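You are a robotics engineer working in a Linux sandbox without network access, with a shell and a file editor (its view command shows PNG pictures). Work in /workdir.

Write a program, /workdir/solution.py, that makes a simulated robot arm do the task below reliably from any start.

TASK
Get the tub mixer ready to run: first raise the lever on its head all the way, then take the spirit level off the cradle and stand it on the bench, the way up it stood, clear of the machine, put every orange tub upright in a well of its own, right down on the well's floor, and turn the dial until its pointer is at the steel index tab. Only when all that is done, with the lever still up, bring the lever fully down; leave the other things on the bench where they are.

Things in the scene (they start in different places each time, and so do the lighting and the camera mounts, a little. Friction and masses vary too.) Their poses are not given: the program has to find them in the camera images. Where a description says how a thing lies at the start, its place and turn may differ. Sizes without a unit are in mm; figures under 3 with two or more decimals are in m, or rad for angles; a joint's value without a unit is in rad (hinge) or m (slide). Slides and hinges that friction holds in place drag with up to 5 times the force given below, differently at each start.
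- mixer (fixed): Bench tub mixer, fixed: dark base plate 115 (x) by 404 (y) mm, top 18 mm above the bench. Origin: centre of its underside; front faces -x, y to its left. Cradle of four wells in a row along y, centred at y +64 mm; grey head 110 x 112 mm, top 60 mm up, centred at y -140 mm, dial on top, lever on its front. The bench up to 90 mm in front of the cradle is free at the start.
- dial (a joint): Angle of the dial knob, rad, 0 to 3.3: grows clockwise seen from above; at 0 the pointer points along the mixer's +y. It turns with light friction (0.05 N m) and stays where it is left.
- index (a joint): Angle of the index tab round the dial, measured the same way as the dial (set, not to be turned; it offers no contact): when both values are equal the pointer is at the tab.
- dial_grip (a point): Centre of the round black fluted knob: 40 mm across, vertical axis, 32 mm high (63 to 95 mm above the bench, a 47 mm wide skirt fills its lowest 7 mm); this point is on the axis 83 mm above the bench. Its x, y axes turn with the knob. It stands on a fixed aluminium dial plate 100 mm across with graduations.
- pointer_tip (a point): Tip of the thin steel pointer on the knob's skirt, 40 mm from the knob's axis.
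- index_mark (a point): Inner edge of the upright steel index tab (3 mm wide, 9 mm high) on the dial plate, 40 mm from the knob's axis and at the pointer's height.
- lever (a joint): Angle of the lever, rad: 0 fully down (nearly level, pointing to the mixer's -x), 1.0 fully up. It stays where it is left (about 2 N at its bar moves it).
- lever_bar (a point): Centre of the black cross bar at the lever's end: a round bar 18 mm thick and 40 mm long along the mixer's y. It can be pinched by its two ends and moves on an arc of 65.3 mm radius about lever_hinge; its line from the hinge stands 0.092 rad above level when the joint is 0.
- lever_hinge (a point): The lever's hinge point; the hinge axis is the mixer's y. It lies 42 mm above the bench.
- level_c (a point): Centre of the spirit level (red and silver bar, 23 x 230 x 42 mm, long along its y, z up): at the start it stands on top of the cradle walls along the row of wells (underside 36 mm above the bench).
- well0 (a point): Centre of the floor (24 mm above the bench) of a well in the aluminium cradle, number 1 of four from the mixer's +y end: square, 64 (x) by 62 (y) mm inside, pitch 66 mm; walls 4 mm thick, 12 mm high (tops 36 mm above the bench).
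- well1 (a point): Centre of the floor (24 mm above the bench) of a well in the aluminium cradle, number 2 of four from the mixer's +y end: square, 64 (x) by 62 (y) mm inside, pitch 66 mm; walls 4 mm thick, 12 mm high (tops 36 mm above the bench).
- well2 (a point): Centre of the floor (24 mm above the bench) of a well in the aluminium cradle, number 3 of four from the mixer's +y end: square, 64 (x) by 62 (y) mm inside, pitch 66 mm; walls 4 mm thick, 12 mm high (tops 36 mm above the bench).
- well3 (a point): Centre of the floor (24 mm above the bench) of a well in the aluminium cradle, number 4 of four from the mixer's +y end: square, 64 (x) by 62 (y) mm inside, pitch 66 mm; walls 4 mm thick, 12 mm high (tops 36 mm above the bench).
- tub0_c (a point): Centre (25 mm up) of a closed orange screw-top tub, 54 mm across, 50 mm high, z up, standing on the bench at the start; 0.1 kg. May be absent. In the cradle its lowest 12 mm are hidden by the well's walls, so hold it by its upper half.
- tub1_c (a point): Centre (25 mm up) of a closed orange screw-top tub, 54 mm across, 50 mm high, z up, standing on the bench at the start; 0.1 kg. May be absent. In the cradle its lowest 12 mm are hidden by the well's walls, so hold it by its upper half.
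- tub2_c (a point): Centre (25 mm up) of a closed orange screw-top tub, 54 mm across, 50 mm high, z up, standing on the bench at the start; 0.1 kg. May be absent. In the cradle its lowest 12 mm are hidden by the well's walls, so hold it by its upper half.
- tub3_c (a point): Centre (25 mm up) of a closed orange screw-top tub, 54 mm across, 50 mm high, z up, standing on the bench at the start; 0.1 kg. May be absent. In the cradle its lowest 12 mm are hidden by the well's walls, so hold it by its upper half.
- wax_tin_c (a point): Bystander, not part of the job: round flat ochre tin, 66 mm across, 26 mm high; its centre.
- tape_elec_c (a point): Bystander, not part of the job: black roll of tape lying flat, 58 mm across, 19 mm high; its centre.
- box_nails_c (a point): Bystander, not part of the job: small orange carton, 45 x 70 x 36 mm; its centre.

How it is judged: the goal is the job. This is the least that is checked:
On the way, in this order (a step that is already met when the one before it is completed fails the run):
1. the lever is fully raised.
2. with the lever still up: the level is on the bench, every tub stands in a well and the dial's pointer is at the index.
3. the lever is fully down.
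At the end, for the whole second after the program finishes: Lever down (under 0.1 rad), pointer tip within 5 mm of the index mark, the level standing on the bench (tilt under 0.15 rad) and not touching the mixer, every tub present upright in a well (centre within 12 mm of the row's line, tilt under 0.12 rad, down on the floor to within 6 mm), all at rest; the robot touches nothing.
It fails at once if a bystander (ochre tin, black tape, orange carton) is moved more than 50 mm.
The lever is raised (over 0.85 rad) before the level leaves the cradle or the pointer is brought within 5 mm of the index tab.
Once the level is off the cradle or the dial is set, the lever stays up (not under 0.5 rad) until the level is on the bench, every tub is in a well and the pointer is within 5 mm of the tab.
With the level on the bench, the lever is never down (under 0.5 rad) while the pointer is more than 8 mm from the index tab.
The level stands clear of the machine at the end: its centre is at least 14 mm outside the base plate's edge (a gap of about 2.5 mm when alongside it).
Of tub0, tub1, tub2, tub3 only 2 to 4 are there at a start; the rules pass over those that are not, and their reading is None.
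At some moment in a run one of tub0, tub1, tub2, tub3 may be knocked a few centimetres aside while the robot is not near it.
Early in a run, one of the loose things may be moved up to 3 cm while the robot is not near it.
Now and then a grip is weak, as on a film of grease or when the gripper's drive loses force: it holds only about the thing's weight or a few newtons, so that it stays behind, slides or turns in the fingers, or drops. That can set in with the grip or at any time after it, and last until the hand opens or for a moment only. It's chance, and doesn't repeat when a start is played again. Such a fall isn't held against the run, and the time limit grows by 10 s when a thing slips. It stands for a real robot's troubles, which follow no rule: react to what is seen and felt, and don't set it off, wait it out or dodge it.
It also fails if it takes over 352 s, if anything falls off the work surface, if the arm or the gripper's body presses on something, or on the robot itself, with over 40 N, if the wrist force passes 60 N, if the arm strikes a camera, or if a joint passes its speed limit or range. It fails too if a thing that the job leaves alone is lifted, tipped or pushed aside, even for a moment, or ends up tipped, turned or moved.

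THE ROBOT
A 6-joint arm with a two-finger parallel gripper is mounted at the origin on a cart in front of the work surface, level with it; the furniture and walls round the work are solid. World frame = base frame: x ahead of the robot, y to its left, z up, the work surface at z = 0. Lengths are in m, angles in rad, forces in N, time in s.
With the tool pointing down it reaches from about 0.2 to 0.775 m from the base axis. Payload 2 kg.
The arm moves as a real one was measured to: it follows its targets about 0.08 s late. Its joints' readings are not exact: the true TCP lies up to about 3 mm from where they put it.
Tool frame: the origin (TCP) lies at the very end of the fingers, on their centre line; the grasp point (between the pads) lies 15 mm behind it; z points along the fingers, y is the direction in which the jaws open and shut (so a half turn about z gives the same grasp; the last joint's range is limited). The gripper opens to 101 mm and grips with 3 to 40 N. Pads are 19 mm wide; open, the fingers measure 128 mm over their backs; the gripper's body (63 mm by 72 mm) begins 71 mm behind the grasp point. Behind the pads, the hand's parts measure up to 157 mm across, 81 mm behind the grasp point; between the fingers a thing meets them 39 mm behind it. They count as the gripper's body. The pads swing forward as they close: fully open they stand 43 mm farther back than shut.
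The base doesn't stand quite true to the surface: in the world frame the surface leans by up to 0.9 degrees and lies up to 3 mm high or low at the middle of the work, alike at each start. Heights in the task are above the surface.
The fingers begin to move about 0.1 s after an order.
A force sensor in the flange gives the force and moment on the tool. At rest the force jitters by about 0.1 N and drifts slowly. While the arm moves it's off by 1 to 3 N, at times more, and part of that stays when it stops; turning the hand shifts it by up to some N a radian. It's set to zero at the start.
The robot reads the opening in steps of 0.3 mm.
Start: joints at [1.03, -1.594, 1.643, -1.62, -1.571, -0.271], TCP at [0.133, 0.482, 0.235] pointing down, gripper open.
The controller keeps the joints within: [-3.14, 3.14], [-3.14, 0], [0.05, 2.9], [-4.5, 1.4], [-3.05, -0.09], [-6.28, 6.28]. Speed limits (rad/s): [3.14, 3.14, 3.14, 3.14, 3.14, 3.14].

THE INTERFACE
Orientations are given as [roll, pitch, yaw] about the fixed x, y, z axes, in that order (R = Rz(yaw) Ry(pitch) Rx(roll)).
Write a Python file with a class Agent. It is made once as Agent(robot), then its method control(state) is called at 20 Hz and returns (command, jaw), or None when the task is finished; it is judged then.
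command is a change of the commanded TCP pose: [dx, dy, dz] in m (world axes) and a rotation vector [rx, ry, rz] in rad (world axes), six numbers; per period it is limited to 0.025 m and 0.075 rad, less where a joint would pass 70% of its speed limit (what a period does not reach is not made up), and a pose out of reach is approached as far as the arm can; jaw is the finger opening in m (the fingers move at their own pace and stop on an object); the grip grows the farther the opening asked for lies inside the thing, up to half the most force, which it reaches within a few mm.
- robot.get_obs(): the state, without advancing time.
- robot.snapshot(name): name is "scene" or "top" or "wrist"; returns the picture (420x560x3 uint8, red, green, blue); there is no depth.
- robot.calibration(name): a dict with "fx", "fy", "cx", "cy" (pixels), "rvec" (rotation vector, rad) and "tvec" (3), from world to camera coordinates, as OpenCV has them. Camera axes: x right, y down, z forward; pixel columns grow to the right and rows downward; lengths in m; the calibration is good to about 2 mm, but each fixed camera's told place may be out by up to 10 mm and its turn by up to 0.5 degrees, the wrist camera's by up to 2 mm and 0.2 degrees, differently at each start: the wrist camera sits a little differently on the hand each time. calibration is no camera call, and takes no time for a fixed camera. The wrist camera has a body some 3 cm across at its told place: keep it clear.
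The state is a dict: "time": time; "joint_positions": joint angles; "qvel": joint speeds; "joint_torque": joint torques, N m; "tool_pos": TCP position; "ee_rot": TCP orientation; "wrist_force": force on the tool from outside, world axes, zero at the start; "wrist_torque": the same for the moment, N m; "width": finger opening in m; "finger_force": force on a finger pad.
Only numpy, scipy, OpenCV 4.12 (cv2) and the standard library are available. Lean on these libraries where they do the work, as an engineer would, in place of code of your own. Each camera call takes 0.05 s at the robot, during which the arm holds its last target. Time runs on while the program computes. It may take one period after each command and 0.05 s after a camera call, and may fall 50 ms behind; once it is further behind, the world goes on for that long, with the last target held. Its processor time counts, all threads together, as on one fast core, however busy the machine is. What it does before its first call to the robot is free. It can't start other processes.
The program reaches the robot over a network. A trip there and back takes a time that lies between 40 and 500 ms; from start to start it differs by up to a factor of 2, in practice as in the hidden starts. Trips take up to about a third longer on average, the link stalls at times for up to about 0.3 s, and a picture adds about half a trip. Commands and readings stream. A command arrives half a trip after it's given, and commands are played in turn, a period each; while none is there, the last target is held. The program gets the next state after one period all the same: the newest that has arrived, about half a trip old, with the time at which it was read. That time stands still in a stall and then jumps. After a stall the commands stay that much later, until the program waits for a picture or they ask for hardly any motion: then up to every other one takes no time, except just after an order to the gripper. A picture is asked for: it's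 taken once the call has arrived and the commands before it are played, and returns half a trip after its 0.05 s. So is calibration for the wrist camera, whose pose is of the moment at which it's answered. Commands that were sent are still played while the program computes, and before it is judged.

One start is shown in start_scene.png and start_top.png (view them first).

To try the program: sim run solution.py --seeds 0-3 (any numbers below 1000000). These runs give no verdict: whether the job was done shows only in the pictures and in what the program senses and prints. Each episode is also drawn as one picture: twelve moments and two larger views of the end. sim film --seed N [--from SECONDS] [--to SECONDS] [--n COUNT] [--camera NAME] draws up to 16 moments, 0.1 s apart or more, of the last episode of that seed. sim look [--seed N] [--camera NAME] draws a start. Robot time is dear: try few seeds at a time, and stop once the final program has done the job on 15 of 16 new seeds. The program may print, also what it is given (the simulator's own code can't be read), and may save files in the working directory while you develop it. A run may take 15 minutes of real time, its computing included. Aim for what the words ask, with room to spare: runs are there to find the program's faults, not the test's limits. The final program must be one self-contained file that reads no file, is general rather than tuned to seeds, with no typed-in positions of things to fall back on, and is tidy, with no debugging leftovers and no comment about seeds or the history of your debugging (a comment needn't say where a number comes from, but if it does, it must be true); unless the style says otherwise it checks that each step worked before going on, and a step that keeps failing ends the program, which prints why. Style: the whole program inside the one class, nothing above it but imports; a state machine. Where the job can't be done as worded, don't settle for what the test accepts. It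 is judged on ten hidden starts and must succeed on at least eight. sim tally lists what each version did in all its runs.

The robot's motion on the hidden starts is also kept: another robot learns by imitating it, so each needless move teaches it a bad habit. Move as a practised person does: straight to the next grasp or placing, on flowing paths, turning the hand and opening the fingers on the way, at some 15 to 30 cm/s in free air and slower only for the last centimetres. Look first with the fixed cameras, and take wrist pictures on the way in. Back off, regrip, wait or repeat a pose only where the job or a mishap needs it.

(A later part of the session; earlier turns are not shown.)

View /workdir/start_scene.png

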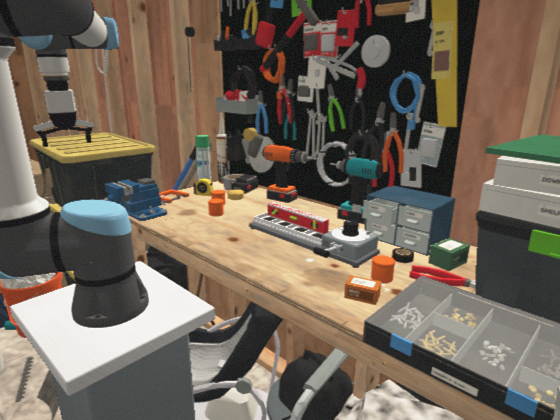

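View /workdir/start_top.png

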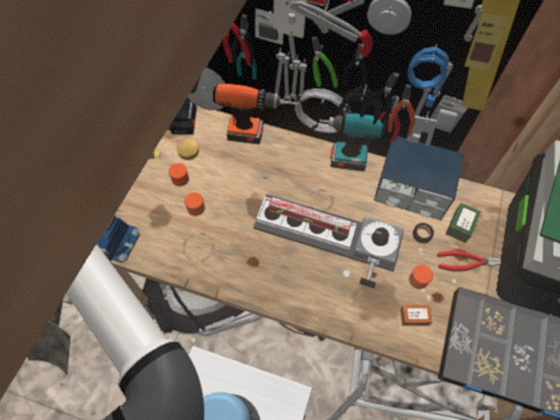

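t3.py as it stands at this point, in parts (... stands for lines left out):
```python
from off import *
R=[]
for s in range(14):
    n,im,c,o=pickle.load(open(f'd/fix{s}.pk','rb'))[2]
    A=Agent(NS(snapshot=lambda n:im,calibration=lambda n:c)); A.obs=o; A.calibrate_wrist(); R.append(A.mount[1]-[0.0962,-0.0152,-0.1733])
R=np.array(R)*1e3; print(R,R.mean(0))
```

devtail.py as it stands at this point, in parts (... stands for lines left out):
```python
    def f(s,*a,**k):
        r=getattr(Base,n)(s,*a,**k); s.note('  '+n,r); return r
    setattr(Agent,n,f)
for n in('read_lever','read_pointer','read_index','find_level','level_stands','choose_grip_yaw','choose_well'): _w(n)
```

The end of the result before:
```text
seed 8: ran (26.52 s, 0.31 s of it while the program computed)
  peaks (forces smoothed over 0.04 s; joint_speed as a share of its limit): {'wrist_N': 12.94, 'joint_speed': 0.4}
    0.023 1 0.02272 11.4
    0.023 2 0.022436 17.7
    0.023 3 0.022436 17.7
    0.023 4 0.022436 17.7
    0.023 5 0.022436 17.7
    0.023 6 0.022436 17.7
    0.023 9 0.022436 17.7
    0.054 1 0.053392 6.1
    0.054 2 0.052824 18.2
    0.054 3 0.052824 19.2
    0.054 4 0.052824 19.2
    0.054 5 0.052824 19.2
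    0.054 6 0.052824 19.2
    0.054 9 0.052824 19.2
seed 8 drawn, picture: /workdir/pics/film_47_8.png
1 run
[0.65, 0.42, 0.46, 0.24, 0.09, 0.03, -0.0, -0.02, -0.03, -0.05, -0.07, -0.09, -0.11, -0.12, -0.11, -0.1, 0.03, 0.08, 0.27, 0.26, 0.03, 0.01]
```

```bash
cd /workdir; cat > t4.py <<'E'
from off import *
O=[]
for s in range(1,7):
  for v in load(s)['views']:
    if v['name']!='wrist' or v['state'] not in('read_head','raise_lever','check_ready','lower_lever'): continue
    A,w=mk(v)
    if v['state']=='read_head':
        c,_=A.find_dials(w,A.at(A.DIAL)[:2],.09)[0]; A.mixer[:2]+=c-A.at(A.DIAL)[:2]; A.refine_mixer(w,True)
    an=1. if v['state'] in('raise_lever','check_ready') else 0.
    ends = np.vstack([A.circle([0, 0, z], 0.009, 24)[:, [0, 2, 1]] for z in (-0.02, 0.02)])
    def model(p):
        px=np.float32(A.project(w,A.place(p,ends))); h=ends[cv2.convexHull(px,returnPoints=False,clockwise=True)[:,0]]
        P=[];D=[]
        for a,b in zip(h,np.roll(h,-1,0)):
            n=max(1,int(np.linalg.norm(b-a)/.002)); P+=list(a+(b-a)*((np.arange(n)+.5)/n)[:,None]); D+=[(b-a)/np.linalg.norm(b-a)]*n
        return np.array(P),np.array(D)
    p,m=A.fit_edges(w,w.grey,model,A.bar(an),[.004,.004,.004,0,0],(10,5,3))
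    print(s,v['state'],(A.local(p)-A.local(A.bar(an)))*1e3,round(m,2))
    if s in(1,5):
        c=A.project(w,A.bar(an)[:3]).astype(int)-[75,50]; a=cv2.resize(v['im'][c[1]:c[1]+100,c[0]:c[0]+150,::-1],None,fx=3,fy=3)
        for q in A.project(w,A.place(A.bar(an),model(A.bar(an))[0])): cv2.circle(a,tuple(np.int32((q-c+.5)*3)),1,(0,0,255),-1)
        O.append(a)
tile(O,4)
E
python3 t4.py
```

View /workdir/m.png

```text
1 read_head [ 0.6537 -0.6393 -1.3786] 0.92
1 raise_lever [ 1.786   0.0169 -2.276 ] 0.97
1 check_ready [-0.8215  0.0709 -4.1646] 1.0
1 lower_lever [ 3.0012 -0.2386  0.5829] 0.88
2 read_head [ 0.1587 -0.6994 -0.8777] 0.91
2 raise_lever [ 1.8752  0.1063 -1.9471] 0.97
2 check_ready [-1.8444  0.3575 -5.0749] 1.0
2 lower_lever [ 2.7363 -0.5655  0.6938] 0.88
3 read_head [ 1.1681 -0.3157 -0.17  ] 0.91
3 raise_lever [ 1.8362 -0.1936 -1.9906] 0.97
3 check_ready [-1.0304 -0.0777 -4.3131] 1.0
3 lower_lever [ 2.989  -0.4698  0.6523] 0.89
4 read_head [ 1.3103 -0.4008 -1.9272] 0.92
4 raise_lever [ 0.0606  0.022  -2.8949] 0.98
4 check_ready [-2.88    0.4235 -4.4428] 1.0
4 lower_lever [ 3.0339 -0.2855 -0.6663] 0.88
5 read_head [ 0.1559 -0.4127 -3.3299] 0.92
5 raise_lever [ 0.9656 -0.0474 -2.7622] 0.97
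5 check_ready [-1.4981  0.2635 -4.4771] 1.0
5 lower_lever [ 2.8103 -0.5222 -0.8381] 0.89
5 lower_lever [ 2.5188 -0.4182 -1.5253] 0.92
6 read_head [-0.1634 -0.5344 -4.149 ] 0.92
6 raise_lever [ 0.1109  0.0614 -3.1223] 0.98
6 check_ready [-2.2118  0.6619 -3.867 ] 1.0
6 lower_lever [ 2.8064 -0.3917 -1.1339] 0.89
```

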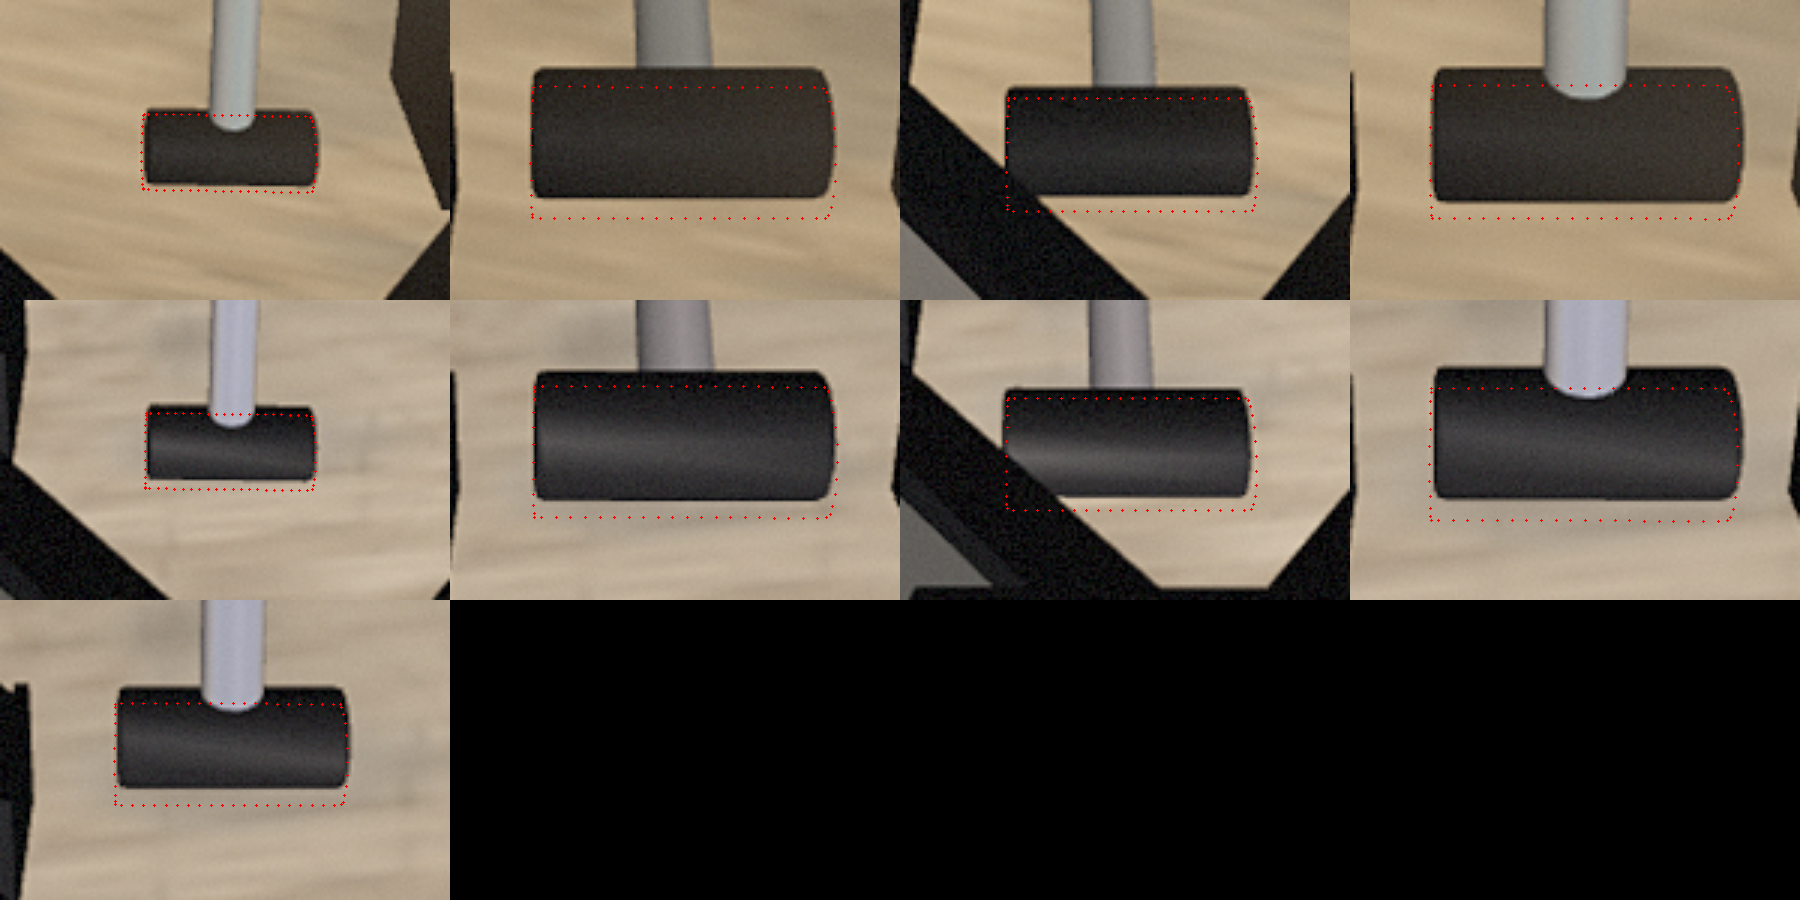

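```bash
cd /workdir; python3 - <<'E'
s=open('solution.py').read()
def rep(a,b):
    global s
    assert s.count(a)==1,(s.count(a),a)
    s=s.replace(a,b)
def between(a,b,new):
    global s
    i=s.index(a); j=s.index(b,i); s=s[:i]+new+s[j:]
rep("least_squares, linear_sum_assignment","least_squares, linear_sum_assignment, minimize")
rep("[-0.065, -0.140, 0.042]","[-0.0623, -0.140, 0.042]")
between("    # Widths gripped","    # A fully open",'''    # Grips: the thing's width, how far inside it the jaws are ordered, and how far
    # the fingertips reach past its origin. What is set down is held lightly, so
    # that it slides in the fingers if it meets something early.
    BAR_GRIP = SimpleNamespace(width=0.040, squeeze=0.006, depth=0.012)
    KNOB_GRIP = SimpleNamespace(width=0.040, squeeze=0.006, depth=0.020)
    LEVEL_GRIP = SimpleNamespace(width=0.023, squeeze=0.0012, depth=0.0)
    TUB_GRIP = SimpleNamespace(width=0.054, squeeze=0.0015, depth=-0.001)
    TOPPLED_GRIP = SimpleNamespace(width=0.053, squeeze=0.007, depth=0.008)
    GAP = 0.022

''')
between("    def __init__","    # ------------------------------------------------------------ state machine",'''    def __init__(self, robot):
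        self.robot = robot
        self.obs = None
        self.pose = None            # the commanded pose of the hand
        self.home = None
        self.jaw = 0.101
        self.grip = None            # the grip in use
        self.grip_force = 0.0
        self.last_held = None       # where the hand last felt its load
        self.lens = None
        self.mount = None
        self.top = None
        self.bench_edge = None
        self.mixer = None
        self.lever = self.dial = self.index = None
        self.level = None
        self.level_spot = None
        self.level_done = False
        self.tub_count = 0
        self.tubs = []              # poses of the waiting tubs, the one in hand first
        self.filled = set()         # wells with a tub seated
        self.failures = {}
        self.enter("survey")

''')
between("    def give_up","    # ------------------------------------------------------------------- states",'''    def give_up(self, why):
        print(f"Stopped, job not done: {why}")
        return "withdraw"

    def next_step(self):
        """The first part of the preparation that is still to do."""
        if self.lever < 0.92:
            return "raise_lever"
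        if not self.level_done:
            return "pick_level"
        if len(self.filled) < self.tub_count:
            return "pick_tub" if self.tubs else "survey_tubs"
        if abs(self.index - self.dial) > 0.06:
            return "turn_dial"
        return "check_ready"

''')
between("    def survey(self)","    # ------------------------------------------------------------------- motion",'''    def survey(self):
        """Find the mixer and the tubs from above, and calibrate the wrist camera."""
        if self.pose is None:
            self.pose = self.home = np.r_[self.obs["tool_pos"], self.obs["ee_rot"][2], 0.0]
            self.calibrate_wrist()
        yield self.command(self.pose)
        self.top = self.fixed_view("top")
        self.mixer = self.find_mixer(self.top)
        if self.mixer is None:
            return self.retry("survey", "the mixer is not in the top picture")
        self.bench_edge = self.find_bench_edge(self.top)
        self.tub_count = len(self.find_tubs(self.top))
        if not 2 <= self.tub_count <= len(self.WELLS):
            return self.retry("survey", "the top picture does not show 2 to 4 tubs")
        return "read_head"

    def read_head(self):
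        """On the way to the lever, measure the mixer, its dial and its lever."""
        yield from self.move([self.at([-0.030, -0.130, 0.140])], jaw=self.BAR_GRIP.width + self.GAP)
        view = yield from self.wrist_view()
        rough = self.mixer.copy()
        centre, _ = self.find_dials(view, self.at(self.DIAL)[:2], 0.09)[0]
        self.mixer[:2] += centre - self.at(self.DIAL)[:2]
        measured = self.refine_mixer(view, rough=True)
        self.top.origin = self.top.origin + self.mixer[:3] - rough[:3]
        if not measured:
            return self.retry("read_head", "the mixer is not clear in the wrist picture")
        self.tubs = self.find_tubs(self.top)
        self.lever = self.read_lever(view)
        self.dial = self.read_pointer(view)
        self.index = None if self.dial is None else self.read_index(view)
        if self.index is None:
            return self.retry("read_head", "the dial cannot be read")
        return self.next_step()

    def raise_lever(self):
        yield from self.swing_lever(1.02)
        step = self.next_step()
        return self.retry(step, "the lever is not fully up") if step == "raise_lever" else step

    def pick_level(self):
        """Look at the level, and grip it unless it already stands clear."""
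        guess = self.at(self.CRADLE + [0, 0, self.LEVEL[2]]) if self.level is None else self.level
        rise = 0.120 + 0.04 * self.failures.get("the level is not seen standing", 0)
        look = self.offset(guess, [-0.018, -0.020, rise], 0.25)
        yield from self.travel(look, jaw=self.LEVEL_GRIP.width + self.GAP)
        view = yield from self.wrist_view()
        level = self.find_level(view, guess)
        if level is None:
            return self.retry("pick_level", "the level is not seen standing")
        self.level = level
        if self.level_is_clear():
            self.level_done = True
            return self.next_step()
        self.hide(view, self.place(level, self.box(self.LEVEL + 0.003)))
        self.refine_mixer(view)
        self.level_spot = self.choose_level_spot(view)

        grip = self.grip_pose(level, self.LEVEL_GRIP, np.pi / 2)
        on_cradle = self.local(level)[2] > self.CRADLE[2]
        yield from self.move([self.above(grip, 0.055), grip], slow_end=0.02,
                             jaw=self.jaw if on_cradle else self.LEVEL_GRIP.width + self.GAP / 2)
        if not (yield from self.close(self.LEVEL_GRIP)):
            yield from self.release()
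            return self.retry("pick_level", "the grip on the level failed")
        return "place_level"

    def place_level(self):
        goal = self.grip_pose(self.level_spot, self.LEVEL_GRIP, np.pi / 2)
        path = [self.above(self.pose, 0.032), self.above(goal, 0.046), self.above(goal, 0.0005)]
        held = yield from self.carry(path, blend=[0.012, 0.025])
        yield from self.release()
        if not held:
            self.level = np.r_[self.last_held[:2], self.level[2:]]
            return self.retry("pick_level", "the level slipped")
        self.level = self.level_spot
        self.level_done = self.level_stands((yield from self.wrist_view()))
        if not self.level_done:
            return self.retry("pick_level", "the level is not standing where it was put")
        return self.next_step()

    def pick_tub(self):
        """Take the nearest tub, leaving those beside the head until last."""
        self.tubs.sort(key=lambda t: self.apart(t, self.pose) + (self.local(t)[1] < self.WELLS[-1][1]))
        guess = self.tubs[0]
        yaw = self.choose_grip_yaw(self.top, guess, self.mixer[3] + np.pi / 2)
        look = np.r_[guess[:2], guess[2] + 0.105, yaw, 0.0]
        yield from self.travel(look, jaw=self.TUB_GRIP.width + self.GAP)
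        view = yield from self.wrist_view()
        if not self.update_tubs(view):
            return self.retry("find_tub", "a tub is not standing where expected")

        tub = self.tubs[0]
        grip = self.grip_pose(np.r_[tub[:3], self.choose_grip_yaw(view, tub, yaw), 0], self.TUB_GRIP)
        yield from self.move([self.above(grip, 0.045), grip], slow_end=0.02)
        if not (yield from self.close(self.TUB_GRIP)):
            yield from self.release()
            return self.retry("pick_tub", "the grip on a tub failed")
        return "place_tub"

    def place_tub(self):
        self.tubs.pop(0)
        well = self.choose_well()
        seat = self.seat(well)
        goal = self.grip_pose(self.above(seat, 0.0005), self.TUB_GRIP, np.pi / 2)
        held = yield from self.carry(self.tub_route(goal), blend=0.03)
        yield from self.release()
        if not held:
            return self.tub_dropped()
        if self.well_of(self.fit_tub((yield from self.wrist_view()), seat)) != well:
            self.tubs.insert(0, seat)
            return self.retry("find_tub", "a tub is not down in its well")
        self.filled.add(well)
        return self.next_step()

    def find_tub(self):
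        """Look from higher up for the first waiting tub, however it lies."""
        guess = self.tubs.pop(0)
        look = np.r_[guess[:2], self.mixer[2] + 0.19, self.pose[3], 0.0]
        yield from self.travel(look, jaw=self.TUB_GRIP.width + self.GAP)
        view = yield from self.wrist_view()
        self.update_wells(view)
        if len(self.filled) + len(self.tubs) >= self.tub_count:
            return self.next_step()
        tub = self.fit_fallen_tub(view, guess)
        if tub is None:
            return self.retry("survey_tubs", "a tub is missing")
        self.tubs.insert(0, tub)
        if tub[4] < 0.15 and self.on_bench(tub):
            tub[3:] = 0
            return "pick_tub"
        return "pick_fallen_tub"

    def survey_tubs(self):
        """With the arm out of its way, look for the missing tubs with the top camera."""
        yield from self.travel(self.home)
        view = self.fixed_view("top")
        view.origin = self.top.origin
        self.top = view
        self.tubs = [t for t in self.find_tubs(view, least=0.75)
                     if all(self.apart(t, self.seat(i)) > 0.03 for i in self.filled)]
        if not self.tubs:
            return self.give_up("a tub is nowhere to be seen")
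        return "find_tub"

    def pick_fallen_tub(self):
        """Grip a tub that leans or lies, after a closer look from the side it is taken."""
        yaw = self.choose_fallen_yaw(self.tubs[0])
        yield from self.travel(np.r_[self.tubs[0][:2], self.tubs[0][2] + 0.11, yaw, 0.0])
        view = yield from self.wrist_view()
        guess = self.tubs.pop(0)
        tub = self.fit_fallen_tub(view, guess)
        self.tubs.insert(0, guess if tub is None else tub)
        if tub is None:
            return self.retry("find_tub", "a fallen tub cannot be made out")

        yaw = self.choose_fallen_yaw(tub)
        toppled = tub[4] > self.TOPPLED
        grip = self.TOPPLED_GRIP if toppled else self.TUB_GRIP
        hand = np.r_[tub[:3], yaw, 0.0 if toppled else self.lean(tub, yaw)]
        entry = np.r_[self.place(hand, [0, 0, 0.055]), hand[3:]]
        yield from self.move([entry, self.grip_pose(hand, grip)], blend=0.02, slow_end=0.04)
        if not (yield from self.close(grip)):
            yield from self.release()
            return self.retry("find_tub", "the grip on a fallen tub failed")
        return "stand_tub" if toppled else "place_tub"

    def stand_tub(self):
        """Carry a toppled tub to free bench and tilt the hand until the tub stands."""
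        tub = self.tubs.pop(0)
        lean = self.lean(tub, self.pose[3]) if np.cos(tub[3] - self.pose[3]) > 0.5 or tub[4] > 2.4 else 0
        tilt = -np.clip(lean, 0, 1.1)
        spot = self.choose_standing_spot()
        hand = np.r_[spot[:2], self.mixer[2] + (0.038 if tilt else 0.030), np.pi / 2, tilt]
        goal = self.grip_pose(hand, self.TOPPLED_GRIP)
        height = max(self.skyline([self.pose, goal], 0.05) + 0.035, self.pose[2] + 0.04)
        path = [self.raised(self.pose, height), self.raised(goal, height), goal]
        held = yield from self.carry(path, blend=0.03, speed=0.18)
        yield from self.release()
        if not held:
            return self.tub_dropped()
        yield from self.arrive()
        yield from self.move([self.above(goal, 0.06), np.r_[spot[:2], spot[2] + 0.105, np.pi / 2, 0]],
                             speed=0.18, slow_start=0.015)
        self.tubs.insert(0, spot)
        return self.retry("pick_tub", "a tub had to be turned")

    def turn_dial(self):
        """Take the knob so that the turn ends with the hand square to the lever."""
        knob = self.at([*self.DIAL[:2], self.KNOB_TOP], self.index - self.dial)
        grip = self.grip_pose(knob, self.KNOB_GRIP)
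        yield from self.travel(grip, jaw=self.KNOB_GRIP.width + self.GAP, descent=0.045)
        if (yield from self.close(self.KNOB_GRIP)):
            yield from self.move([np.r_[grip[:3], self.mixer[3], 0.0]])
        yield from self.release()
        return "check_ready"

    def check_ready(self):
        """Between knob and lever, see that the dial is set and the tubs are in."""
        look = self.at([-0.040, self.DIAL[1], 0.100])
        jaw = self.BAR_GRIP.width + self.GAP
        if self.apart(self.pose, look) < 0.05 and abs(self.pose[3] - look[3]) < 0.1:
            yield from self.move([look], jaw=jaw, slow_start=0.01)
        else:
            yield from self.travel(look, jaw=jaw, descent=0.03)
        view = yield from self.wrist_view()
        self.refine_mixer(view)
        dial = self.read_pointer(view)
        if dial is None:
            return self.retry("check_ready", "the dial cannot be read")
        self.dial = dial
        self.lever = self.read_lever(view)
        step = self.next_step()
        if step != "check_ready":
            return self.retry(step, "the dial or the lever is not as it should be")
        for well in self.emptied_wells(self.fixed_view("scene")):
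            self.filled.remove(well)
            self.tubs.append(self.seat(well))
        if len(self.filled) < self.tub_count:
            return self.retry("find_tub", "a tub is no longer seen in its well")
        return "lower_lever"

    def lower_lever(self):
        yield from self.swing_lever(-0.02)
        if self.lever > 0.07:
            return self.retry("lower_lever", "the lever is not fully down")
        return "withdraw"

    def withdraw(self):
        yield from self.move([self.above(self.pose, 0.06)], slow_start=0.01)
        return "done"

    # ------------------------------------------------------------------- skills

    def swing_lever(self, angle):
        """Pinch the bar by its ends, take it round to the angle, let go and read it."""
        arc = [self.grip_pose(self.bar(a), self.BAR_GRIP) for a in np.linspace(self.lever, angle, 12)]
        approach = [self.above(arc[0], 0.04)] if self.pose[2] - arc[0][2] > 0.06 else []
        yield from self.move(approach + arc[:1], slow_end=0.015)
        if (yield from self.close(self.BAR_GRIP)):
            yield from self.move(arc[1:], speed=0.1, slow_end=0.01, guard=self.lost)
        yield from self.release()
        self.lever = self.read_lever((yield from self.wrist_view()))

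    def close(self, grip):
        """Close the fingers; true if they hold something of the right width firmly."""
        opening = self.jaw
        self.grip, self.jaw = grip, grip.width - grip.squeeze
        widths = {}
        for _ in range(60):
            yield self.command(self.pose)
            if self.obs["width"] < opening - 0.004:
                widths[self.obs["time"]] = self.obs["width"]
            recent = list(widths.values())[-5:]
            stopped = len(recent) == 5 and recent[0] - recent[-1] < 0.0005
            self.grip_force = self.obs["finger_force"]
            firm = self.grip_force > 5 and abs(self.obs["width"] - grip.width) < 0.004
            if stopped or (firm and self.obs["width"] < grip.width + 0.001):
                return firm
        return False

    def release(self):
        self.jaw = self.grip.width + self.GAP
        for _ in range(5):
            yield self.command(self.pose)

    def lost(self):
        if self.obs["finger_force"] < 0.3:
            return True
        self.last_held = self.obs["tool_pos"]
        return False

    def slipping(self):
        self.grip_force = max(self.grip_force, self.obs["finger_force"])
        return self.lost() or self.obs["finger_force"] < 0.45 * self.grip_force

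    def carry(self, path, blend, speed=None):
        """Take the held thing along the path; false if it left the fingers.

        If the grip gives, the hand stops, and goes on only if it still has the thing.
        """
        self.last_held = self.pose[:3]
        rest = yield from self.move(path, speed=speed, blend=blend, slow_start=0.008, slow_end=0.022,
                                    guard=self.slipping)
        yield from self.arrive()
        if len(rest) and not self.lost():
            yield from self.move(rest, speed=0.15, slow_end=0.04, guard=self.lost)
            yield from self.arrive()
        return not self.lost()

    def arrive(self):
        """Wait until the readings show the arm at its target."""
        for _ in range(20):
            miss = np.linalg.norm(self.obs["tool_pos"] - self.pose[:3])
            if miss < 0.0015 or (miss < 0.005 and abs(self.obs["qvel"]).max() < 0.02):
                return
            yield self.command(self.pose)

    def tub_dropped(self):
        """Note where a tub left the fingers; returns the state that gets it back."""
        tub = np.r_[self.last_held[:2], self.mixer[2] + self.TUB_HALF, 0.0, 0.0]
        self.tubs.insert(0, tub)
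        if self.outside(tub, self.level, self.LEVEL) < 0.045:
            self.level_done = False
        near_mixer = self.outside(tub, self.mixer, self.PLATE) < 0.04
        return self.retry("find_tub" if near_mixer else "pick_tub", "a tub slipped")

    # ----------------------------------------------------------------- planning

    def grip_pose(self, thing, grip, turn=0.0):
        """The hand's pose for a grip along the z axis of a thing's pose."""
        tcp = self.place(thing, [0, 0, -grip.depth - self.retreat(grip.width)])
        return np.r_[tcp, thing[3] + turn, thing[4]]

    @staticmethod
    def retreat(width):
        """How far behind the TCP the swinging fingers end at this opening."""
        return 0.055 * (0.998 - np.sqrt(1 - min(width / 0.110 + 0.062, 0.99) ** 2))

    def bar(self, angle):
        angle += self.LEVER_RISE
        return self.at(self.HINGE + self.LEVER_ARM * np.array([-np.cos(angle), 0, np.sin(angle)]))

    def seat(self, well):
        return self.at(self.WELLS[well] + [0, 0, self.TUB_HALF])

    def well_of(self, tub):
        """The well in which this tub is seated, if any."""
        for well in range(len(self.WELLS) if tub is not None else 0):
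            if np.all(abs(self.local(tub) - self.local(self.seat(well))) < [0.009, 0.008, 0.004]):
                return well
        return None

    def on_bench(self, tub):
        return (abs(self.local(tub)[2] - self.TUB_HALF) < 0.009
                and self.outside(tub, self.mixer, self.PLATE) > 0.02)

    def level_is_clear(self):
        """Whether the level is down on the bench, off the plate and out of the lever's way."""
        line = self.place(self.level, np.linspace(-1, 1, 24)[:, None] * [0, self.LEVEL[1], 0])
        return (abs(self.local(self.level)[2] - self.LEVEL[2]) < 0.007
                and self.outside(line, self.mixer, self.PLATE).min() > self.LEVEL[0] + 0.007
                and self.apart(line, self.bar(0)).min() > 0.06)

    def solids(self):
        """The known tall things, as upright cylinders: place, radius, height of the top."""
        bench = self.mixer[2]
        things = [(self.at(self.DIAL), 0.03, bench + self.KNOB_TOP), (self.bar(1), 0.025, bench + 0.110)]
        things += [(self.at(self.DIAL + [x, y, 0]), 0.03, bench + self.DIAL[2])
                   for x in (-0.033, 0.033) for y in (-0.028, 0, 0.028)]
        things += [(t, self.TUB_RADIUS, t[2] + self.TUB_HALF + 0.012 * (t[4] > 0.15))
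                   for t in self.tubs + [self.seat(i) for i in self.filled]]
        if self.level is not None:
            things += [(self.offset(self.level, [0, y, 0]), self.LEVEL[0], self.level[2] + self.LEVEL[2])
                       for y in np.linspace(-1, 1, 13) * self.LEVEL[1]]
        return things

    def skyline(self, path, margin):
        """Height of the tallest known thing within the margin of a path."""
        line = np.vstack([np.linspace(a[:2], b[:2], 50) for a, b in zip(path, path[1:])])
        tops = [top for at, radius, top in self.solids() if self.apart(line, at).min() < radius + margin]
        return max(tops + [self.mixer[2] + self.LEVEL[2] * 2])

    def travel(self, goal, jaw=None, descent=0.0):
        """Take the empty hand up out of where it is and over everything to the goal."""
        clear = self.skyline([self.pose, goal], 0.055) + 0.015
        path = []
        if self.pose[2] < clear:
            path.append(self.raised(self.pose, clear + 0.012))
        if descent or goal[2] < clear:
            path.append(self.raised(goal, max(clear, goal[2] + descent)))
        yield from self.move(path + [goal], jaw=jaw, slow_end=0.02 if descent else 0.0)

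    def tub_route(self, goal):
        """Low over the bench to the well: straight, or from the front, or round the lever."""
        hang = self.TUB_HALF - self.TUB_GRIP.depth - self.retreat(self.TUB_GRIP.width)
        row = self.local(goal)[1]
        routes = ([], [self.at([-0.085, row, 0])],
                  [self.at([-0.175, self.DIAL[1], 0]), self.at([-0.11, row, 0])])
        options = []
        for vias in routes:
            line = [self.pose] + vias + [goal]
            height = max(self.skyline(line, self.TUB_RADIUS + 0.007) + hang + 0.018, self.pose[2] + 0.035)
            along = np.r_[0, np.cumsum([self.apart(a, b) + 1e-4 for a, b in zip(line, line[1:])])]
            turns = self.pose[3:] + np.outer(along / along[-1], goal[3:] - self.pose[3:])
            path = [np.r_[p[:2], height, turn] for p, turn in zip(line, turns)]
            options.append((along[-1] + 3 * height, path + [goal]))
        return min(options, key=lambda option: option[0])[1]

    def choose_well(self):
        """The nearest free well, but leaving the outer ones to tubs that come the same way."""
        free = [i for i in range(len(self.WELLS)) if i not in self.filled]
        if self.local(self.pose)[1] < self.WELLS[0][1]:
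            return min(free, key=lambda i: self.apart(self.seat(i), self.pose))
        waiting = sum(self.local(t)[1] > self.WELLS[0][1] for t in self.tubs)
        return free[min(waiting, len(free) - 1)]

    def clearance(self, view, centre, span, own=None):
        """A function that gives the least free distance round some points over the bench."""
        step = 0.002
        grid = self.grid(centre, span, step, self.mixer[2] + 0.03)
        taken = np.uint8(~self.wooden(view))
        taken = cv2.morphologyEx(taken * view.visible, cv2.MORPH_OPEN, np.ones((3, 3)))
        if own is not None:
            cv2.fillConvexPoly(taken, self.hull(view, own), 0)
        taken = (self.sample(view, np.float32(taken), grid) > 0.5) & (grid[..., 0] > self.bench_edge)
        _, labels, stats, _ = cv2.connectedComponentsWithStats(np.uint8(taken))
        knots = stats[:, [cv2.CC_STAT_WIDTH, cv2.CC_STAT_HEIGHT]].max(axis=1) * step < 0.031
        distance = step * cv2.distanceTransform(np.uint8(~taken | knots[labels]), cv2.DIST_L2, 5)

        def measure(points):
            cells = np.clip(np.round((points[:, :2] - grid[0, 0, :2]) / step), 0, len(grid) - 1)
            return distance[tuple(cells.astype(int).T)].min()
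        return measure

    def fingers(self, tub, yaw):
        """Where the open fingers come down beside a tub."""
        half = (self.TUB_GRIP.width + self.GAP) / 2
        return self.place(np.r_[tub[:3], yaw, 0], [[x, side * (half + y), 0] for side in (-1, 1)
                                                   for x in (-0.01, 0, 0.01) for y in (0, 0.007, 0.014)])

    def choose_grip_yaw(self, view, tub, preferred):
        """The yaw nearest the preferred one at which the open fingers have room."""
        room = self.clearance(view, tub, 0.12, self.place(tub, self.tub_shape() * 1.2))
        others = [(at, radius) for at, radius, _ in self.solids() if 0.02 < self.apart(at, tub) < 0.12]

        def merit(turn):
            fingers = self.fingers(tub, preferred + turn)
            gap = min([room(fingers)] + [self.apart(fingers, at).min() - r for at, r in others])
            return min(gap, 0.011) + 0.15 * min(gap, 0.022) - 0.003 * abs(turn)
        return preferred + max(np.linspace(-1.6, 1.6, 33), key=merit)

    def choose_fallen_yaw(self, tub):
        """A yaw with room for the fingers; for a toppled tub, by choice the way its lid points."""
        square = self.mixer[3] + np.pi / 2
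        if self.TOPPLED < tub[4] < np.pi - self.TOPPLED:
            lid = square + (tub[3] - square + np.pi) % (2 * np.pi) - np.pi
            choices = [(lid, 0.0), (lid - np.sign(lid - square) * np.pi / 2, 0.006)]
        else:
            choices = [(square + turn, 0.003 * abs(turn)) for turn in np.linspace(-1.6, 1.6, 33)]
        others = [(at, radius) for at, radius, top in self.solids()
                  if self.apart(at, tub) > 0.01 and top > tub[2] - 0.01]
        room = self.clearance(self.top, tub, 0.12)
        over_mixer = self.outside(tub, self.mixer, self.PLATE) < 0.06

        def merit(choice):
            fingers = self.fingers(tub, choice[0])
            gap = min([0.008] + [self.apart(fingers, at).min() - r for at, r in others])
            return (gap if over_mixer else min(gap, room(fingers))) - choice[1]
        return max(choices, key=merit)[0]

    def choose_level_spot(self, view):
        """Free bench in front of the cradle, well off the plate and the lever."""
        room = self.clearance(view, self.at(self.CRADLE + [-0.1, 0, 0]), 0.22)
        body = np.linspace(-1, 1, 24)[:, None] * [0, self.LEVEL[1], 0]
        tubs = self.tubs + self.find_tubs(view)

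        def merit(spot):
            line = self.place(self.at(spot), body)
            gap = min([room(line)] + [self.apart(line, t).min() - self.TUB_RADIUS for t in tubs])
            return min(gap, 0.026) - 0.05 * np.hypot(spot[0], 2 * (spot[1] - self.CRADLE[1]))
        spots = [[x, self.CRADLE[1] + y, self.LEVEL[2]] for x in np.arange(-0.090, -0.15, -0.01)
                 for y in np.arange(-0.02, 0.041, 0.01)]
        return self.at(max(spots, key=merit))

    def choose_standing_spot(self):
        """Free bench for a tub and for a hand that leans far over to its right."""
        centre = np.array([self.bench_edge + 0.14, self.mixer[1] + 0.05])
        room = self.clearance(self.top, centre, 0.42)
        hand = np.array([[x, y] for x in (-0.05, 0, 0.05) for y in np.arange(-0.2, 0.05, 0.02)])
        solids = self.solids()

        def merit(spot):
            gap = min([room(spot + hand)] + [self.apart(spot + hand, at).min() - r for at, r, _ in solids])
            return min(gap, 0.02) + 0.05 * spot[0] - 0.01 * self.apart(spot, self.pose)
        spot = max(self.grid(centre, 0.075, 0.015, 0).reshape(-1, 3)[:, :2], key=merit)
        return np.r_[spot, self.mixer[2] + self.TUB_HALF, 0.0, 0.0]

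''')
rep("    TUB_HALF = 0.025\n","    TUB_HALF = 0.025\n    TOPPLED = 0.7\n")
rep("TRIES = 4","TRIES = 5")
rep('''        """One flowing move past the waypoints to the last; brakes if the guard trips."""
''','''        """One flowing move past the waypoints to the last.

        Brakes if the guard trips, and returns the poses that are then left to go.
        """
''')
rep("np.array([1, 1, 1, 1, 1]) * np.r_","np.r_")
rep('''        if len(path) < 3:
            return True
''','''        if jaw is not None:
            self.jaw = jaw
        if len(path) < 3:
            return []
''')
rep('''        if jaw is not None:
            self.jaw = jaw
        for i, s in''','''        for i, s in''')
rep('''                return False
            yield self.command(np.array([np.interp(s, along, c) for c in path.T]))
        return True''','''                return path[along > s]
            yield self.command(np.array([np.interp(s, along, c) for c in path.T]))
        return []''')
rep('''        corners = [c for i, c in enumerate(corners) if i == 0 or length(corners[i - 1], c) > 1e-4]
''','''        blends = np.r_[0, np.broadcast_to(blend, len(corners) - 2), 0]
        distinct = np.r_[True, np.linalg.norm(np.diff(corners * scale, axis=0), axis=1) > 1e-4]
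        corners, blends = corners[distinct], blends[distinct]
''')
rep("min(blend / length(before, corner), 0.6 if i == 1 else 0.48)","min(blends[i] / length(before, corner), 0.6 if i == 1 else 0.48)")
rep("min(blend / length(corner, after), 0.48)","min(blends[i] / length(corner, after), 0.48)")
rep('''    @staticmethod
    def raised(''','''    @staticmethod
    def apart(a, b):
        """Horizontal distance between places."""
        return np.linalg.norm(a[..., :2] - b[..., :2], axis=-1)

    def outside(self, places, pose, half):
        """Horizontal distance from a rectangle of these half sizes round a pose."""
        within = (places[..., :2] - pose[:2]) @ self.attitude(pose).as_matrix()[:2, :2]
        return np.linalg.norm(np.maximum(abs(within) - half[:2], 0), axis=-1)

    @staticmethod
    def lean(pose, yaw):
        """How far the pose's z axis is tilted in the direction of the yaw."""
        return np.arctan2(np.sin(pose[4]) * np.cos(pose[3] - yaw), np.cos(pose[4]))

    @staticmethod
    def raised(''')
rep("((0.024, 0.0267), (0.016, 0.0267), (-0.024, 0.0247))","((0.024, 0.0268), (0.017, 0.0268), (-0.024, 0.0249))")
rep("(half + 0.031, tip - 0.029), (0.045, -0.09)","(half + 0.036, tip - 0.027), (0.06, -0.09)")
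rep("def refine_mixer(self, view, first=False)","def refine_mixer(self, view, rough=False)")
s=s.replace("if first else [0.002","if rough else [0.002").replace("(12, 8, 4, 3) if first","(12, 8, 4, 3) if rough")
rep("(self.dial or 0.0)","self.dial")
rep('''for k in (-3, -1.5, 1.5, 3)])''','''for k in (-4, -1.5, 1.5, 4)])''')
rep("return np.sum(seen * (values[2:] - values[:2])) / max(seen.sum(), 40)","return np.sum(seen * np.minimum(values[2:] - values[:2], 0.8))")
rep('''    def refine_mixer(''','''    def find_bench_edge(self, view):
        """The x at which wood begins in front of the robot."""
        grid = self.grid([self.REACH / 2, 0.0], 0.25, 0.005, 0.0)
        wood = self.sample(view, np.float32(sum(self.tints(view)) > 0.08), grid)
        return grid[np.argmax(wood.mean(axis=1) > 0.6), 0, 0]

    def refine_mixer(''')
s=s[:s.index("    def find_tubs(")]+'''    def find_tubs(self, view, least=0.85):
        """Rough poses of tubs on the bench: discs in reach that are at least this orange."""
        step = 0.003
        grid = self.grid([self.REACH / 2, 0.0], 0.6, step, self.mixer[2] + 2 * self.TUB_HALF)
        orange = self.sample(view, np.float32(self.orange(view) * view.visible), grid)
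        disc = np.float32(np.hypot(*np.mgrid[-9:10, -9:10]) * step < self.TUB_RADIUS)
        score = cv2.filter2D(orange, -1, disc / disc.sum())
        score[(np.linalg.norm(grid[..., :2], axis=2) > self.REACH) | (grid[..., 0] < self.bench_edge)] = 0
        tubs = []
        while len(tubs) < 8:
            _, best, _, (j, i) = cv2.minMaxLoc(score)
            if best < least:
                break
            tubs.append(np.r_[grid[i, j, :2], self.mixer[2] + self.TUB_HALF, 0.0, 0.0])
            cv2.circle(score, (j, i), 15, 0, -1)
        return tubs

    def fit_tub(self, view, guess):
        """The exact pose of an upright tub near the guess, from its outline."""
        shape = self.tub_shape()
        orange = np.uint8(self.orange(view))

        def outline(pose):
            pixels = np.float32(self.project(view, self.place(pose, shape)))
            rim = cv2.convexHull(pixels, returnPoints=False)[:, 0]
            beyond = pixels[rim] + 0.15 * (pixels[rim] - pixels[rim].mean(axis=0))
            merged = cv2.remap(orange, beyond[None], None, cv2.INTER_NEAREST)[0] > 0
            points = shape[rim[~merged]] if merged.mean() < 0.5 else shape[rim]
            return points, np.cross(points, [0, 0, 1]) / self.TUB_RADIUS
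        shade = view.image[..., 0] - view.image[..., 1]
        pose, match = self.fit_edges(view, shade, outline, guess, [0.01, 0.01, 0.004, 0, 0], (14, 7, 3, 3))
        return pose if match > 0.75 else None

    def update_tubs(self, view):
        """Correct the waiting tubs by a wrist picture; true if the first was seen standing."""
        seen = [self.fit_tub(view, t) for t in self.find_tubs(view)]
        seen = [t for t in seen if t is not None and self.on_bench(t)]
        if not seen:
            return False
        apart = np.minimum(self.apart(np.array(self.tubs)[:, None], np.array(seen)), 0.12)
        matches = [(i, j) for i, j in zip(*linear_sum_assignment(apart)) if apart[i, j] < 0.12]
        for i, j in matches:
            self.tubs[i] = seen[j]
        return any(i == 0 for i, _ in matches)

    def update_wells(self, view):
        """Note tubs that a wrist picture shows seated in wells thought to be empty."""
        for well in set(range(len(self.WELLS))) - self.filled:
            lid = self.circle(self.above(self.seat(well), self.TUB_HALF)[:3], 0.018, 12)[None]
            if self.sample(view, np.float32(self.orange(view) * view.visible), lid).mean() > 0.9:
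                if self.well_of(self.fit_tub(view, self.seat(well))) == well:
                    self.filled.add(well)

    def emptied_wells(self, view):
        """The filled wells in which a fixed camera sees no orange, allowing for its error."""
        wells = sorted(self.filled)
        tubs = self.project(view, np.array([self.above(self.seat(i), 0.012)[:3] for i in wells]))
        shifts = np.mgrid[-6:7, -6:7].reshape(2, -1).T
        orange = cv2.blur(np.float32(self.orange(view)), (5, 5))
        shares = cv2.remap(orange, np.float32(tubs + shifts[:, None]), None, cv2.INTER_LINEAR)
        return [i for i, share in zip(wells, shares[shares.sum(axis=1).argmax()]) if share < 0.4]

    def fit_fallen_tub(self, view, guess):
        """The pose of the unexplained tub nearest the guess, whichever way it points.

        A ray-cast lid and body are matched to the orange pixels and their shading.
        """
        for known in self.tubs + [self.seat(i) for i in self.filled]:
            self.hide(view, self.place(known, self.tub_shape() * 1.12))
        found = self.find_tubs(view, least=0.6)
        if not found:
            return None
        near = self.project(view, min(found, key=lambda t: self.apart(t, guess))[:3] + [0, 0, 0.015])
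        window = np.round(near).astype(int) + np.mgrid[-100:101:2, -100:101:2].reshape(2, -1).T
        window = window[((window >= 0) & (window < view.grey.shape[::-1])).all(axis=1)]
        window = window[view.visible[window[:, 1], window[:, 0]] > 0]
        orange = self.orange(view)[window[:, 1], window[:, 0]]
        core = orange & (np.linalg.norm(window - near, axis=1) < 80)
        centre, size = window[core].mean(axis=0), np.sqrt(4 * core.sum() / np.pi)
        keep = np.linalg.norm(window - centre, axis=1) < 1.45 * size
        window, orange = window[keep], orange[keep]
        shade = view.image[window[:, 1], window[:, 0], 0]
        shade = shade / shade[orange].mean()

        def rays(pixels):
            ray = np.c_[(pixels - view.centre) / view.focal, np.ones(len(pixels))] @ view.axes.T
            return ray / np.linalg.norm(ray, axis=1)[:, None]
        sight = rays(window)

        def cost(pose):
            surface = self.cast_tub(pose, view.origin, sight)
            inside = surface.any(axis=1)
            both = inside & orange
            if both.sum() < 50:
                return 10.0
            terms = surface[both]
            weights = np.linalg.solve(terms.T @ terms + 1e-3 * np.eye(terms.shape[1]), terms.T @ shade[both])
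            return (inside ^ orange).sum() / orange.sum() + np.std(terms @ weights - shade[both])

        def refine(pose, budget):
            simplex = pose + np.vstack([np.zeros(5), np.diag([0.003, 0.003, 0.008, 0.25, 0.2])])
            return minimize(cost, pose, method="Nelder-Mead",
                            options=dict(initial_simplex=simplex, maxfev=budget, xatol=1e-4))
        place = view.origin + rays(centre[None])[0] * 0.0305 * view.focal[0] / size
        starts = [np.r_[place, yaw, tilt] for tilt in (0.3, 0.9, 1.57, 2.2, 2.85)
                  for yaw in np.arange(12) * np.pi / 6]
        best = min((refine(pose, 60) for pose in sorted(starts, key=cost)[:6]), key=lambda fit: fit.fun)
        flipped = np.r_[best.x[:3], best.x[3] + np.pi, np.pi - best.x[4]]
        best = min((refine(pose, 200) for pose in (best.x, flipped)), key=lambda fit: fit.fun)
        if best.fun > 0.25:
            return None
        axis = self.attitude(best.x).apply([0, 0, 1])
        return np.r_[best.x[:3], np.arctan2(axis[1], axis[0]), np.arccos(np.clip(axis[2], -1, 1))]

    def cast_tub(self, pose, origin, sight):
        """For each ray, terms that describe the tub surface it meets; zeros if it misses."""
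        turn = self.attitude(pose).as_matrix()
        eye, ray = (origin - pose[:3]) @ turn, sight @ turn
        flat = (ray[:, :2] ** 2).sum(axis=1) + 1e-12
        closest = -ray[:, :2] @ eye[:2] / flat
        miss = eye[:2] @ eye[:2] - flat * closest ** 2
        nearest, terms = np.full(len(ray), np.inf), np.zeros((len(ray), 8))
        for part, (radius, ends) in enumerate(((0.0258, (-0.0245, 0.017)), (0.027, (0.017, 0.0245)))):
            half = np.sqrt(np.maximum(radius ** 2 - miss, 0) / flat)
            planes = (np.array(ends)[:, None] - eye[2]) / (ray[:, 2] + 1e-12)
            entry = np.maximum(closest - half, planes.min(axis=0))
            hit = (entry < np.minimum(closest + half, planes.max(axis=0))) & (entry < nearest)
            nearest[hit] = entry[hit]
            on_side = closest[hit] - half[hit] >= entry[hit]
            x, y = on_side * (eye[:2] + entry[hit, None] * ray[hit, :2]).T / radius
            terms[hit] = np.column_stack([x, y, x * y, x * x, on_side, on_side * part,
                                          ~on_side * part, ~on_side * (1 - part)])
        return terms
'''
open('solution.py','w').write(s)
E
sed -i "s/'mount')/'mount','bench_edge')/; s/'choose_well'/'choose_well','fit_fallen_tub','emptied_wells','choose_fallen_yaw','choose_standing_spot'/" devtail.py
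cat > t5.py <<'E'
from off import *
import time
for s in range(14):
    n,im,c,o=pickle.load(open(f'd/fix{s}.pk','rb'))[0]; print(round(Agent(None).find_bench_edge(cview(im,c)),3),end=' ')
print()
for v in pickle.load(open('d/lying.pk','rb'))['views'][-3:]:
    A,w=mk(v); A.bench_edge=.29; A.tubs=A.tubs[1:]; t=time.time(); print(A.fit_fallen_tub(w,np.r_[.42,.1,.03,0,0]),time.time()-t,[A.fit_tub(w,t) for t in A.find_tubs(w)])
for s in range(1,7):
  print(s,end=' ')
  for v in load(s)['views']:
    A,w=mk(v); A.bench_edge=.29
    if v['name']=='scene' and v['state']=='check_ready':
        print('empt',A.emptied_wells(w),len(A.filled),end=' '); A.filled={0,1,2,3}; print(A.emptied_wells(w),end=' ')
    if v['name']=='wrist' and v['state'] in('raise_lever','check_ready','lower_lever'): print(round(A.read_lever(w),2),end=' ')
  print()
  v=[v for v in load(s)['views'] if v['state']=='pick_tub'][-1]; A,w=mk(v); A.bench_edge=.29; g=A.tubs[0]; A.tubs=[]; print(A.fit_tub(w,g),A.fit_fallen_tub(w,g))
E
python3 t5.py
```

```text
0.29 0.275 0.29 0.285 0.275 0.28 0.28 0.28 0.28 0.29 0.28 0.27 0.285 0.295 
[0.4196 0.0753 0.0347 1.5585 1.685 ] 0.42968320846557617 [None]
[ 0.4199  0.0742  0.0308 -1.5911  1.5579] 0.4248528480529785 [None]
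[0.4204 0.0739 0.031  1.5651 1.587 ] 0.4057650566101074 [None]
1 1.0 1.0 empt [] 4 [] 0.0 
[ 0.4598 -0.3297  0.0286  0.      0.    ] [ 0.4602 -0.3311  0.0288 -1.1565  3.0687]
2 1.0 0.99 empt [] 4 [] 0.02 
[ 0.4022 -0.239   0.028   0.      0.    ] [ 0.4022 -0.2411  0.0229  1.8331  0.0024]
3 1.0 1.0 empt [] 4 [] 0.01 
None [ 0.4084 -0.2242  0.0229 -1.2092  0.0214]
4 0.98 0.95 empt [] 3 [] 0.0 
[ 0.4393 -0.2464  0.0283  0.      0.    ] [ 0.4379 -0.2479  0.0229  1.382   0.0115]
5 0.99 0.99 empt [] 3 [] 0.0 0.0 
[ 0.514  -0.3535  0.0283  0.      0.    ] [ 0.5173 -0.3542  0.0203 -2.5269  0.0074]
6 0.98 0.95 empt [] 3 [2] 0.0 
[ 0.604  -0.2535  0.0274  0.      0.    ] [ 0.6042 -0.2558  0.0218  1.1659  0.0188]
```

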